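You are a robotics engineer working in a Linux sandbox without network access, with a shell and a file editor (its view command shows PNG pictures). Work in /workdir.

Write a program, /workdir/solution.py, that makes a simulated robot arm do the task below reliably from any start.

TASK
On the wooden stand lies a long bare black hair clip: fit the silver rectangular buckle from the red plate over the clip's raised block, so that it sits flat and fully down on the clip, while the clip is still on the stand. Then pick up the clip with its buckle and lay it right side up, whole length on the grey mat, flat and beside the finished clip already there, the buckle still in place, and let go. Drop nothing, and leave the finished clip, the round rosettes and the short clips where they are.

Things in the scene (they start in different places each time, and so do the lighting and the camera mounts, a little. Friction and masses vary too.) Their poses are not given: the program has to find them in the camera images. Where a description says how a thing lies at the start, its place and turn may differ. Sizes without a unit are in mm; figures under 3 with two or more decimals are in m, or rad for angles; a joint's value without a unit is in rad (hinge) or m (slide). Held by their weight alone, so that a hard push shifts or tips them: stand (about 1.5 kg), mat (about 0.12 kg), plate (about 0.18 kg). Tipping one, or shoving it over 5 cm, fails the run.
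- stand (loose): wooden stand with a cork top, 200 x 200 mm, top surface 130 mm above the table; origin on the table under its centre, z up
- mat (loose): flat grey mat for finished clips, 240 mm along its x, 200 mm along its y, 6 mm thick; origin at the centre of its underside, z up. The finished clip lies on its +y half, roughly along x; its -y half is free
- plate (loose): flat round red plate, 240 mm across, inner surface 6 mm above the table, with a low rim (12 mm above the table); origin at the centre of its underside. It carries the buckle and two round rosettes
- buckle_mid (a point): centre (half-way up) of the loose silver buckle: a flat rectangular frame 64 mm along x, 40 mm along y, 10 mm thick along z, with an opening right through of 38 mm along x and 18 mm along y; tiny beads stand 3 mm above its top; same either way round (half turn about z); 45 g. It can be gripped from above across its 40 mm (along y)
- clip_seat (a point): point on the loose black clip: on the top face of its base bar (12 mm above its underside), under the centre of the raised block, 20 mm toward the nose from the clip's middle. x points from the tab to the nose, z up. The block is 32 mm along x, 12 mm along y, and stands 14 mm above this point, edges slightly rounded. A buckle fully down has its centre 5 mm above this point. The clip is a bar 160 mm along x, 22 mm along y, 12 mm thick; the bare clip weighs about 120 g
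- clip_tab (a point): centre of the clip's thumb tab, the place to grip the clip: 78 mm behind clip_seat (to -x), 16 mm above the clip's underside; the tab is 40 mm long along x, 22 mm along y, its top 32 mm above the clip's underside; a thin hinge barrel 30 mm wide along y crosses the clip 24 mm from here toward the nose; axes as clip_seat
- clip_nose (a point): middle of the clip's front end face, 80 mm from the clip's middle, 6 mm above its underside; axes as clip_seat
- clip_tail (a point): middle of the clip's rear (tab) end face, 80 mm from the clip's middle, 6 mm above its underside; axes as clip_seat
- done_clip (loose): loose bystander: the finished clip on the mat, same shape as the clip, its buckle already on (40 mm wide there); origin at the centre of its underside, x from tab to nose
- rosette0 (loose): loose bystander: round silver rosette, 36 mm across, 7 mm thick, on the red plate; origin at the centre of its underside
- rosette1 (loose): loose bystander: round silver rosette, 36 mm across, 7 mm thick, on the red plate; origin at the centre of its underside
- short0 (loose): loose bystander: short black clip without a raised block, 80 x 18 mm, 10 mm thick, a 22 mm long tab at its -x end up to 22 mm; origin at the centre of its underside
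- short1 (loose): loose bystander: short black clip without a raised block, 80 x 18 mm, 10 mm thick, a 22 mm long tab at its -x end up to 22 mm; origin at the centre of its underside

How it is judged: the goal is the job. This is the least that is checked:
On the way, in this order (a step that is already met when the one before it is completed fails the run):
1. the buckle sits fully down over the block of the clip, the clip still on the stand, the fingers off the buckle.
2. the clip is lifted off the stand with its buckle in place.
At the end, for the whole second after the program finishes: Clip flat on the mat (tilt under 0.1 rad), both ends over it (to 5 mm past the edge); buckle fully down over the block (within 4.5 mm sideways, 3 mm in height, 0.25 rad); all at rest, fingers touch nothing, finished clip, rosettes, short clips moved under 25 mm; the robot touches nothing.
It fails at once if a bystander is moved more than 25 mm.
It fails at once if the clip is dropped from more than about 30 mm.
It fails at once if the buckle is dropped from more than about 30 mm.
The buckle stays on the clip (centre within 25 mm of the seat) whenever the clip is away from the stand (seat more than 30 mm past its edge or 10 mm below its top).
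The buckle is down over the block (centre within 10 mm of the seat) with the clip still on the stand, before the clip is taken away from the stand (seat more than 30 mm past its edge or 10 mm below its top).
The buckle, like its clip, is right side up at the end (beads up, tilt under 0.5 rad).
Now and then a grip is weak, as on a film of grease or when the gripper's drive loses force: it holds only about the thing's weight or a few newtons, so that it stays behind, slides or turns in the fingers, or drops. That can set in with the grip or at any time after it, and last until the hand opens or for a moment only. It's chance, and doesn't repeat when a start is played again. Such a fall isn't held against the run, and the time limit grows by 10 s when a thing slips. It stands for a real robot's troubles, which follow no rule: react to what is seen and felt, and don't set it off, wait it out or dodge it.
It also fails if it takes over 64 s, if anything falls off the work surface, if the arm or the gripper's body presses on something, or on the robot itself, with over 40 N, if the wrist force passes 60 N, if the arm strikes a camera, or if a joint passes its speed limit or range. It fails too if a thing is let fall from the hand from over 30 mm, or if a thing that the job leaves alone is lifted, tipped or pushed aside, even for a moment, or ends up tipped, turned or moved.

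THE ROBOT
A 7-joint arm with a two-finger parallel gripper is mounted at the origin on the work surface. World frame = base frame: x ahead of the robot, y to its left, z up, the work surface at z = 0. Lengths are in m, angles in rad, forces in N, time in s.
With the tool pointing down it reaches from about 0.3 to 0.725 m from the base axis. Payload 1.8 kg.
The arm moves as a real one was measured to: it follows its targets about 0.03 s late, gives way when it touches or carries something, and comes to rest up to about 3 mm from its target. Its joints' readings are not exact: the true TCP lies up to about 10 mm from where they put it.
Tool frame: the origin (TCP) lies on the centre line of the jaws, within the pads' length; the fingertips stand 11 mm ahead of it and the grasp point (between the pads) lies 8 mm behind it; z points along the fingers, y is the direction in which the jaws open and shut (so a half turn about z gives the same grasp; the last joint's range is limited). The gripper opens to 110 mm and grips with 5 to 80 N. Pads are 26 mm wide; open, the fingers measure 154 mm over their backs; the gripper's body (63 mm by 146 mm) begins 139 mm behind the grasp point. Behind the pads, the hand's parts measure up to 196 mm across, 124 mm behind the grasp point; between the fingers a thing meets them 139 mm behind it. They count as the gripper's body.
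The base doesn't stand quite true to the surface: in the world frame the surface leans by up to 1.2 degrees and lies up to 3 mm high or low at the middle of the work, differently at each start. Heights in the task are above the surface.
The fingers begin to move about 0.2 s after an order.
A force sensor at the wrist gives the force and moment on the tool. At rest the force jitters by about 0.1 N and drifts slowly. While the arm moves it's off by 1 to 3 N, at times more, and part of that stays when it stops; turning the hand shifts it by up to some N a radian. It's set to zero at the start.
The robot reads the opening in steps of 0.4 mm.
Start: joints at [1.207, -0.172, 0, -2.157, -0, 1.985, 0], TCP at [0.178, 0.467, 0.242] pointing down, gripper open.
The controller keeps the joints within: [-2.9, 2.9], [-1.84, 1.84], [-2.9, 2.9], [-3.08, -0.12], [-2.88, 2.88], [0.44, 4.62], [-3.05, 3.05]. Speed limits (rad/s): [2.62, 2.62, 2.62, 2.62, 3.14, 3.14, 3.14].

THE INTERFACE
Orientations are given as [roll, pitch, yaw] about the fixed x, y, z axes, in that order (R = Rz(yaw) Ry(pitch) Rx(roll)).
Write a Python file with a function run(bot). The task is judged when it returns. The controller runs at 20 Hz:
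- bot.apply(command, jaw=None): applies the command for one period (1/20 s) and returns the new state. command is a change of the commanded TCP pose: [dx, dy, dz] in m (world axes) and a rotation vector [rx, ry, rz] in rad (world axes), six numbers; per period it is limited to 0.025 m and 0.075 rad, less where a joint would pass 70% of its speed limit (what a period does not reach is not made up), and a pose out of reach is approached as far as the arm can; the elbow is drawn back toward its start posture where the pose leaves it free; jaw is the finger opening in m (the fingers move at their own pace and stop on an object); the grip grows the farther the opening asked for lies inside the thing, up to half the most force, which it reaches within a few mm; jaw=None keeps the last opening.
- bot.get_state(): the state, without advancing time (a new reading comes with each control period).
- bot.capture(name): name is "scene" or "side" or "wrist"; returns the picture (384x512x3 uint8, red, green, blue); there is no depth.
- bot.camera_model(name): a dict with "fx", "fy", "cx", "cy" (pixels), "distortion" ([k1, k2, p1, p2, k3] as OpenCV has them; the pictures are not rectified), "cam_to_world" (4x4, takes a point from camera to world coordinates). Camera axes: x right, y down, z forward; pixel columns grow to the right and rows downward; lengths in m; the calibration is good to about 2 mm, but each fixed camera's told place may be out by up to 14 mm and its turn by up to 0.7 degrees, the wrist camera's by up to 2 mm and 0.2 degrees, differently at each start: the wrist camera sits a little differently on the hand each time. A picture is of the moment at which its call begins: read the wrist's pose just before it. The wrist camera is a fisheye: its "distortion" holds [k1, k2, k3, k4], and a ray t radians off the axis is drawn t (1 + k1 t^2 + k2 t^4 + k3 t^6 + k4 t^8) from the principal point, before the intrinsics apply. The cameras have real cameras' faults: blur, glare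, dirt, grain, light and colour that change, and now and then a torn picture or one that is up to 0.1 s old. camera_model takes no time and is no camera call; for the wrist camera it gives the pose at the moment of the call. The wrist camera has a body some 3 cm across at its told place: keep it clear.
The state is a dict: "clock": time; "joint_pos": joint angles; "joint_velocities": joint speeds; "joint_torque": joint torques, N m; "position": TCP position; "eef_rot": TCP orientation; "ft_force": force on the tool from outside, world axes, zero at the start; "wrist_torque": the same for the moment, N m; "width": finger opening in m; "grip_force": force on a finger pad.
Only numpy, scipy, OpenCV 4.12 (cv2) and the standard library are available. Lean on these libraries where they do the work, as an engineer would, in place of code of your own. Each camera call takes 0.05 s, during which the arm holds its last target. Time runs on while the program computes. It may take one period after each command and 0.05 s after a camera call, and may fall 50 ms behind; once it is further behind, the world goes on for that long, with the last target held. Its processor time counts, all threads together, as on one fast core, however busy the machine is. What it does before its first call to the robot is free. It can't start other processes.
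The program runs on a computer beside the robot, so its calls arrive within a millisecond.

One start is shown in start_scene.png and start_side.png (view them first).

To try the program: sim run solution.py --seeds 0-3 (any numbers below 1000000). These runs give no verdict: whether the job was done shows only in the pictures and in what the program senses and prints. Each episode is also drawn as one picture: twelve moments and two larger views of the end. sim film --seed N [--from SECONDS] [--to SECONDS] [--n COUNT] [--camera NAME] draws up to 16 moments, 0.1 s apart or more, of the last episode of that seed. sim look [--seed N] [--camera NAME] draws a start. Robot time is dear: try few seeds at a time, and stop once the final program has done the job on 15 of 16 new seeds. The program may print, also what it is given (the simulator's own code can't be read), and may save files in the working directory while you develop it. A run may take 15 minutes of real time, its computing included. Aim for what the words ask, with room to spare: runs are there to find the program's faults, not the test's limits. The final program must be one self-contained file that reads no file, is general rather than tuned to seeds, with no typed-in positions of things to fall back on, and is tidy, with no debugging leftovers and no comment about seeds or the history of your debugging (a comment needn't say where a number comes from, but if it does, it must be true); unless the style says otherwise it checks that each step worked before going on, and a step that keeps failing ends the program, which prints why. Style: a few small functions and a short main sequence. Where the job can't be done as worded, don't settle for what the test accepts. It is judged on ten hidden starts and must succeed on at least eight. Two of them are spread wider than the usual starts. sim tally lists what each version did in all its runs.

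View /workdir/start_scene.png

View /workdir/start_side.png

```bash
cd /workdir; ls -la; sim --help; sim run --help; sim look --help; sim film --help; nproc; python3 -c "import cv2,scipy,sys;print(cv2.__version__,scipy.__version__,sys.version)"; pip list 2>/dev/null
```

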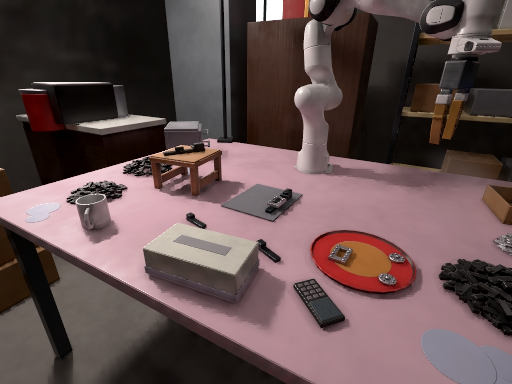

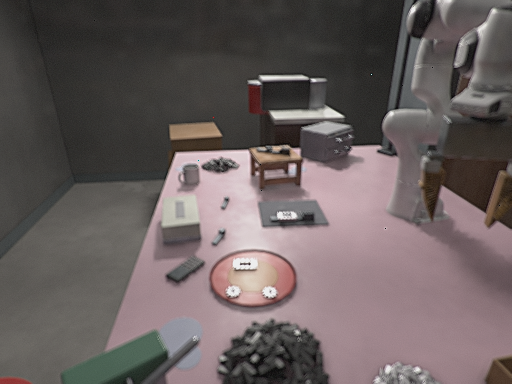

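```text
total 504
drwxr-xr-x  3 agent agent   4096 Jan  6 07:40 .
drwxr-xr-x 23 root  root    4096 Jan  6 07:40 ..
drwxr-xr-x  2 agent agent   4096 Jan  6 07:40 pics
-rw-r--r--  1 agent agent 216750 Jan  1  1970 start_scene.png
-rw-r--r--  1 agent agent 283258 Jan  1  1970 start_side.png
usage: sim [-h] {run,look,film,tally} ...

positional arguments:
  {run,look,film,tally}

options:
  -h, --help            show this help message and exit
usage: sim run [-h] [--seeds SEEDS] [--film] program

positional arguments:
  program

options:
  -h, --help     show this help message and exit
  --seeds SEEDS
  --film
usage: sim look [-h] [--seed SEED] [--camera CAMERA]

options:
  -h, --help       show this help message and exit
  --seed SEED
  --camera CAMERA
usage: sim film [-h] [--seed SEED] [--from START] [--to STOP] [--n N]
                [--camera CAMERA]

options:
  -h, --help       show this help message and exit
  --seed SEED
  --from START
  --to STOP
  --n N
  --camera CAMERA
4
4.12.0 1.16.1 3.13.15 (main, Aug  5 2026, 12:25:43) [GCC 15.3.0]
```

```bash
cd /workdir; mkdir -p d; cat > probe.py <<'E'
import numpy as np, cv2, pickle, time, os
def run(bot):
    s=bot.get_state(); print(s)
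    out={}
    for n in ("scene","side","wrist"):
        m=bot.camera_model(n); im=bot.capture(n); out[n]=(m,im,bot.get_state())
        print(n,m)
    k=len(os.listdir('d'))
    pickle.dump(out,open(f'd/start{k}.pkl','wb'))
E
sim run probe.py --seeds 0-0; ls pics d; sim look --seed 1 --camera wrist; sim tally
```

```text
seed 0: ran (1.45 s)
  peaks (forces smoothed over 0.04 s; joint_speed as a share of its limit): {'wrist_N': 0.04, 'joint_speed': 0.0}
  printed:
    {'clock': 0.0, 'joint_pos': array([ 1.20677343e+00, -1.72669752e-01,  7.20772452e-06, -2.15953771e+00,
           -1.04330979e-04,  1.98582541e+00,  2.08015501e-05]), 'joint_velocities': array([-0.0017925 , -0.00053927, -0.00151306, -0.00010321,  0.00064918,
            0.00301277,  0.00041458]), 'joint_torque': array([-2.18258403e-02, -2.73704524e+01, -2.21770676e-01,  2.59329834e+01,
            7.45601727e-01,  2.81191709e+00,  9.71517777e-02]), 'position': array([0.17776078, 0.46649   , 0.24134395]), 'eef_rot': array([3.14149596e+00, 1.04254690e-03, 1.20680179e+00]), 'ft_force': array([0., 0., 0.]), 'wrist_torque': array([-0.0041072 , -0.00265669, -0.00617787]), 'grip_force': 0.0, 'width': 0.11035199999999999}
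    scene {'fx': 269.36888888888893, 'fy': 269.36888888888893, 'cx': 255.5, 'cy': 191.5, 'distortion': array([ 0.003 , -0.0001,  0.    ,  0.    ,  0.    ]), 'cam_to_world': array([[-0.50911252,  0.33233159, -0.79395224,  1.19820671],
           [ 0.860355  ,  0.22261318, -0.45851134,  0.36347671],
           [ 0.02436643, -0.91651464, -0.3992583 ,  0.41879593],
           [ 0.        ,  0.        ,  0.        ,  1.        ]])}
    side {'fx': 331.6853333333333, 'fy': 331.6853333333333, 'cx': 255.5, 'cy': 191.5, 'distortion': array([-0.,  0.,  0.,  0.,  0.]), 'cam_to_world': array([[-0.99587501,  0.01410081, -0.08963328,  0.70111718],
           [ 0.08692037,  0.43170016, -0.89781948,  1.02457746],
           [ 0.02603472, -0.90190695, -0.43114505,  0.59601761],
           [ 0.        ,  0.        ,  0.        ,  1.        ]])}
    wrist {'fx': 240.3232, 'fy': 240.4128, 'cx': 260.12080000000003, 'cy': 197.17680000000001, 'distortion': array([-0.02517,  0.00395, -0.00415,  0.00069]), 'cam_to_world': array([[ 0.93460986, -0.34829319, -0.07208509,  0.18170258],
           [-0.35567065, -0.91425132, -0.19401781,  0.53849319],
           [ 0.00167119,  0.2069695 , -0.97834597,  0.45342022],
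           [ 0.        ,  0.        ,  0.        ,  1.        ]])}
1 run
d:
start0.pkl

pics:
picture: /workdir/pics/look_1.png
version 1, probe.py: 1 runs, on seeds 0; peak wrist force 0 N, highest fall 0 mm, largest shift of a thing to be left alone 0 mm
The program as it stands hasn't run.
```

View /workdir/pics/look_1.png

```bash
cd /workdir; for s in 2 3 4 5 6 7 8 9 10; do sim look --seed $s --camera scene; cp pics/look_$s.png d/scene_$s.png;  sim look --seed $s --camera side;cp pics/look_$s.png d/side_$s.png; done; python3 -c "
import cv2,numpy as np
for n in ('scene','side'):
    ims=[cv2.imread(f'd/{n}_{s}.png') for s in range(2,11)]
    print(ims[0].shape)
    cv2.imwrite(f'd/m_{n}.png',np.vstack([np.hstack(ims[i:i+3]) for i in (0,3,6)]))
"; sim tally
```

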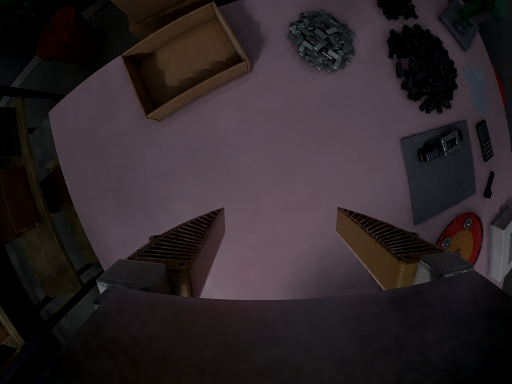

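```text
picture: /workdir/pics/look_2.png
picture: /workdir/pics/look_3.png
picture: /workdir/pics/look_4.png
picture: /workdir/pics/look_5.png
picture: /workdir/pics/look_6.png
picture: /workdir/pics/look_7.png
picture: /workdir/pics/look_8.png
picture: /workdir/pics/look_9.png
picture: /workdir/pics/look_10.png
picture: /workdir/pics/look_11.png
picture: /workdir/pics/look_12.png
picture: /workdir/pics/look_13.png
picture: /workdir/pics/look_14.png
picture: /workdir/pics/look_15.png
picture: /workdir/pics/look_16.png
picture: /workdir/pics/look_17.png
picture: /workdir/pics/look_18.png
picture: /workdir/pics/look_19.png
(384, 512, 3)
(384, 512, 3)
version 1, probe.py: 1 runs, on seeds 0; peak wrist force 0 N, highest fall 0 mm, largest shift of a thing to be left alone 0 mm
The program as it stands hasn't run.
```

```bash
cd /workdir; python3 -c "
import cv2,numpy as np
for n,o in (('scene',2),('side',3)):
    ims=[cv2.imread(f'pics/look_{o+2*s}.png') for s in range(9)]
    cv2.imwrite(f'd/m_{n}.png',np.vstack([np.hstack(ims[i:i+3]) for i in (0,3,6)]))
"; rm d/scene_* d/side_*
```

View /workdir/d/m_scene.png

View /workdir/d/m_side.png

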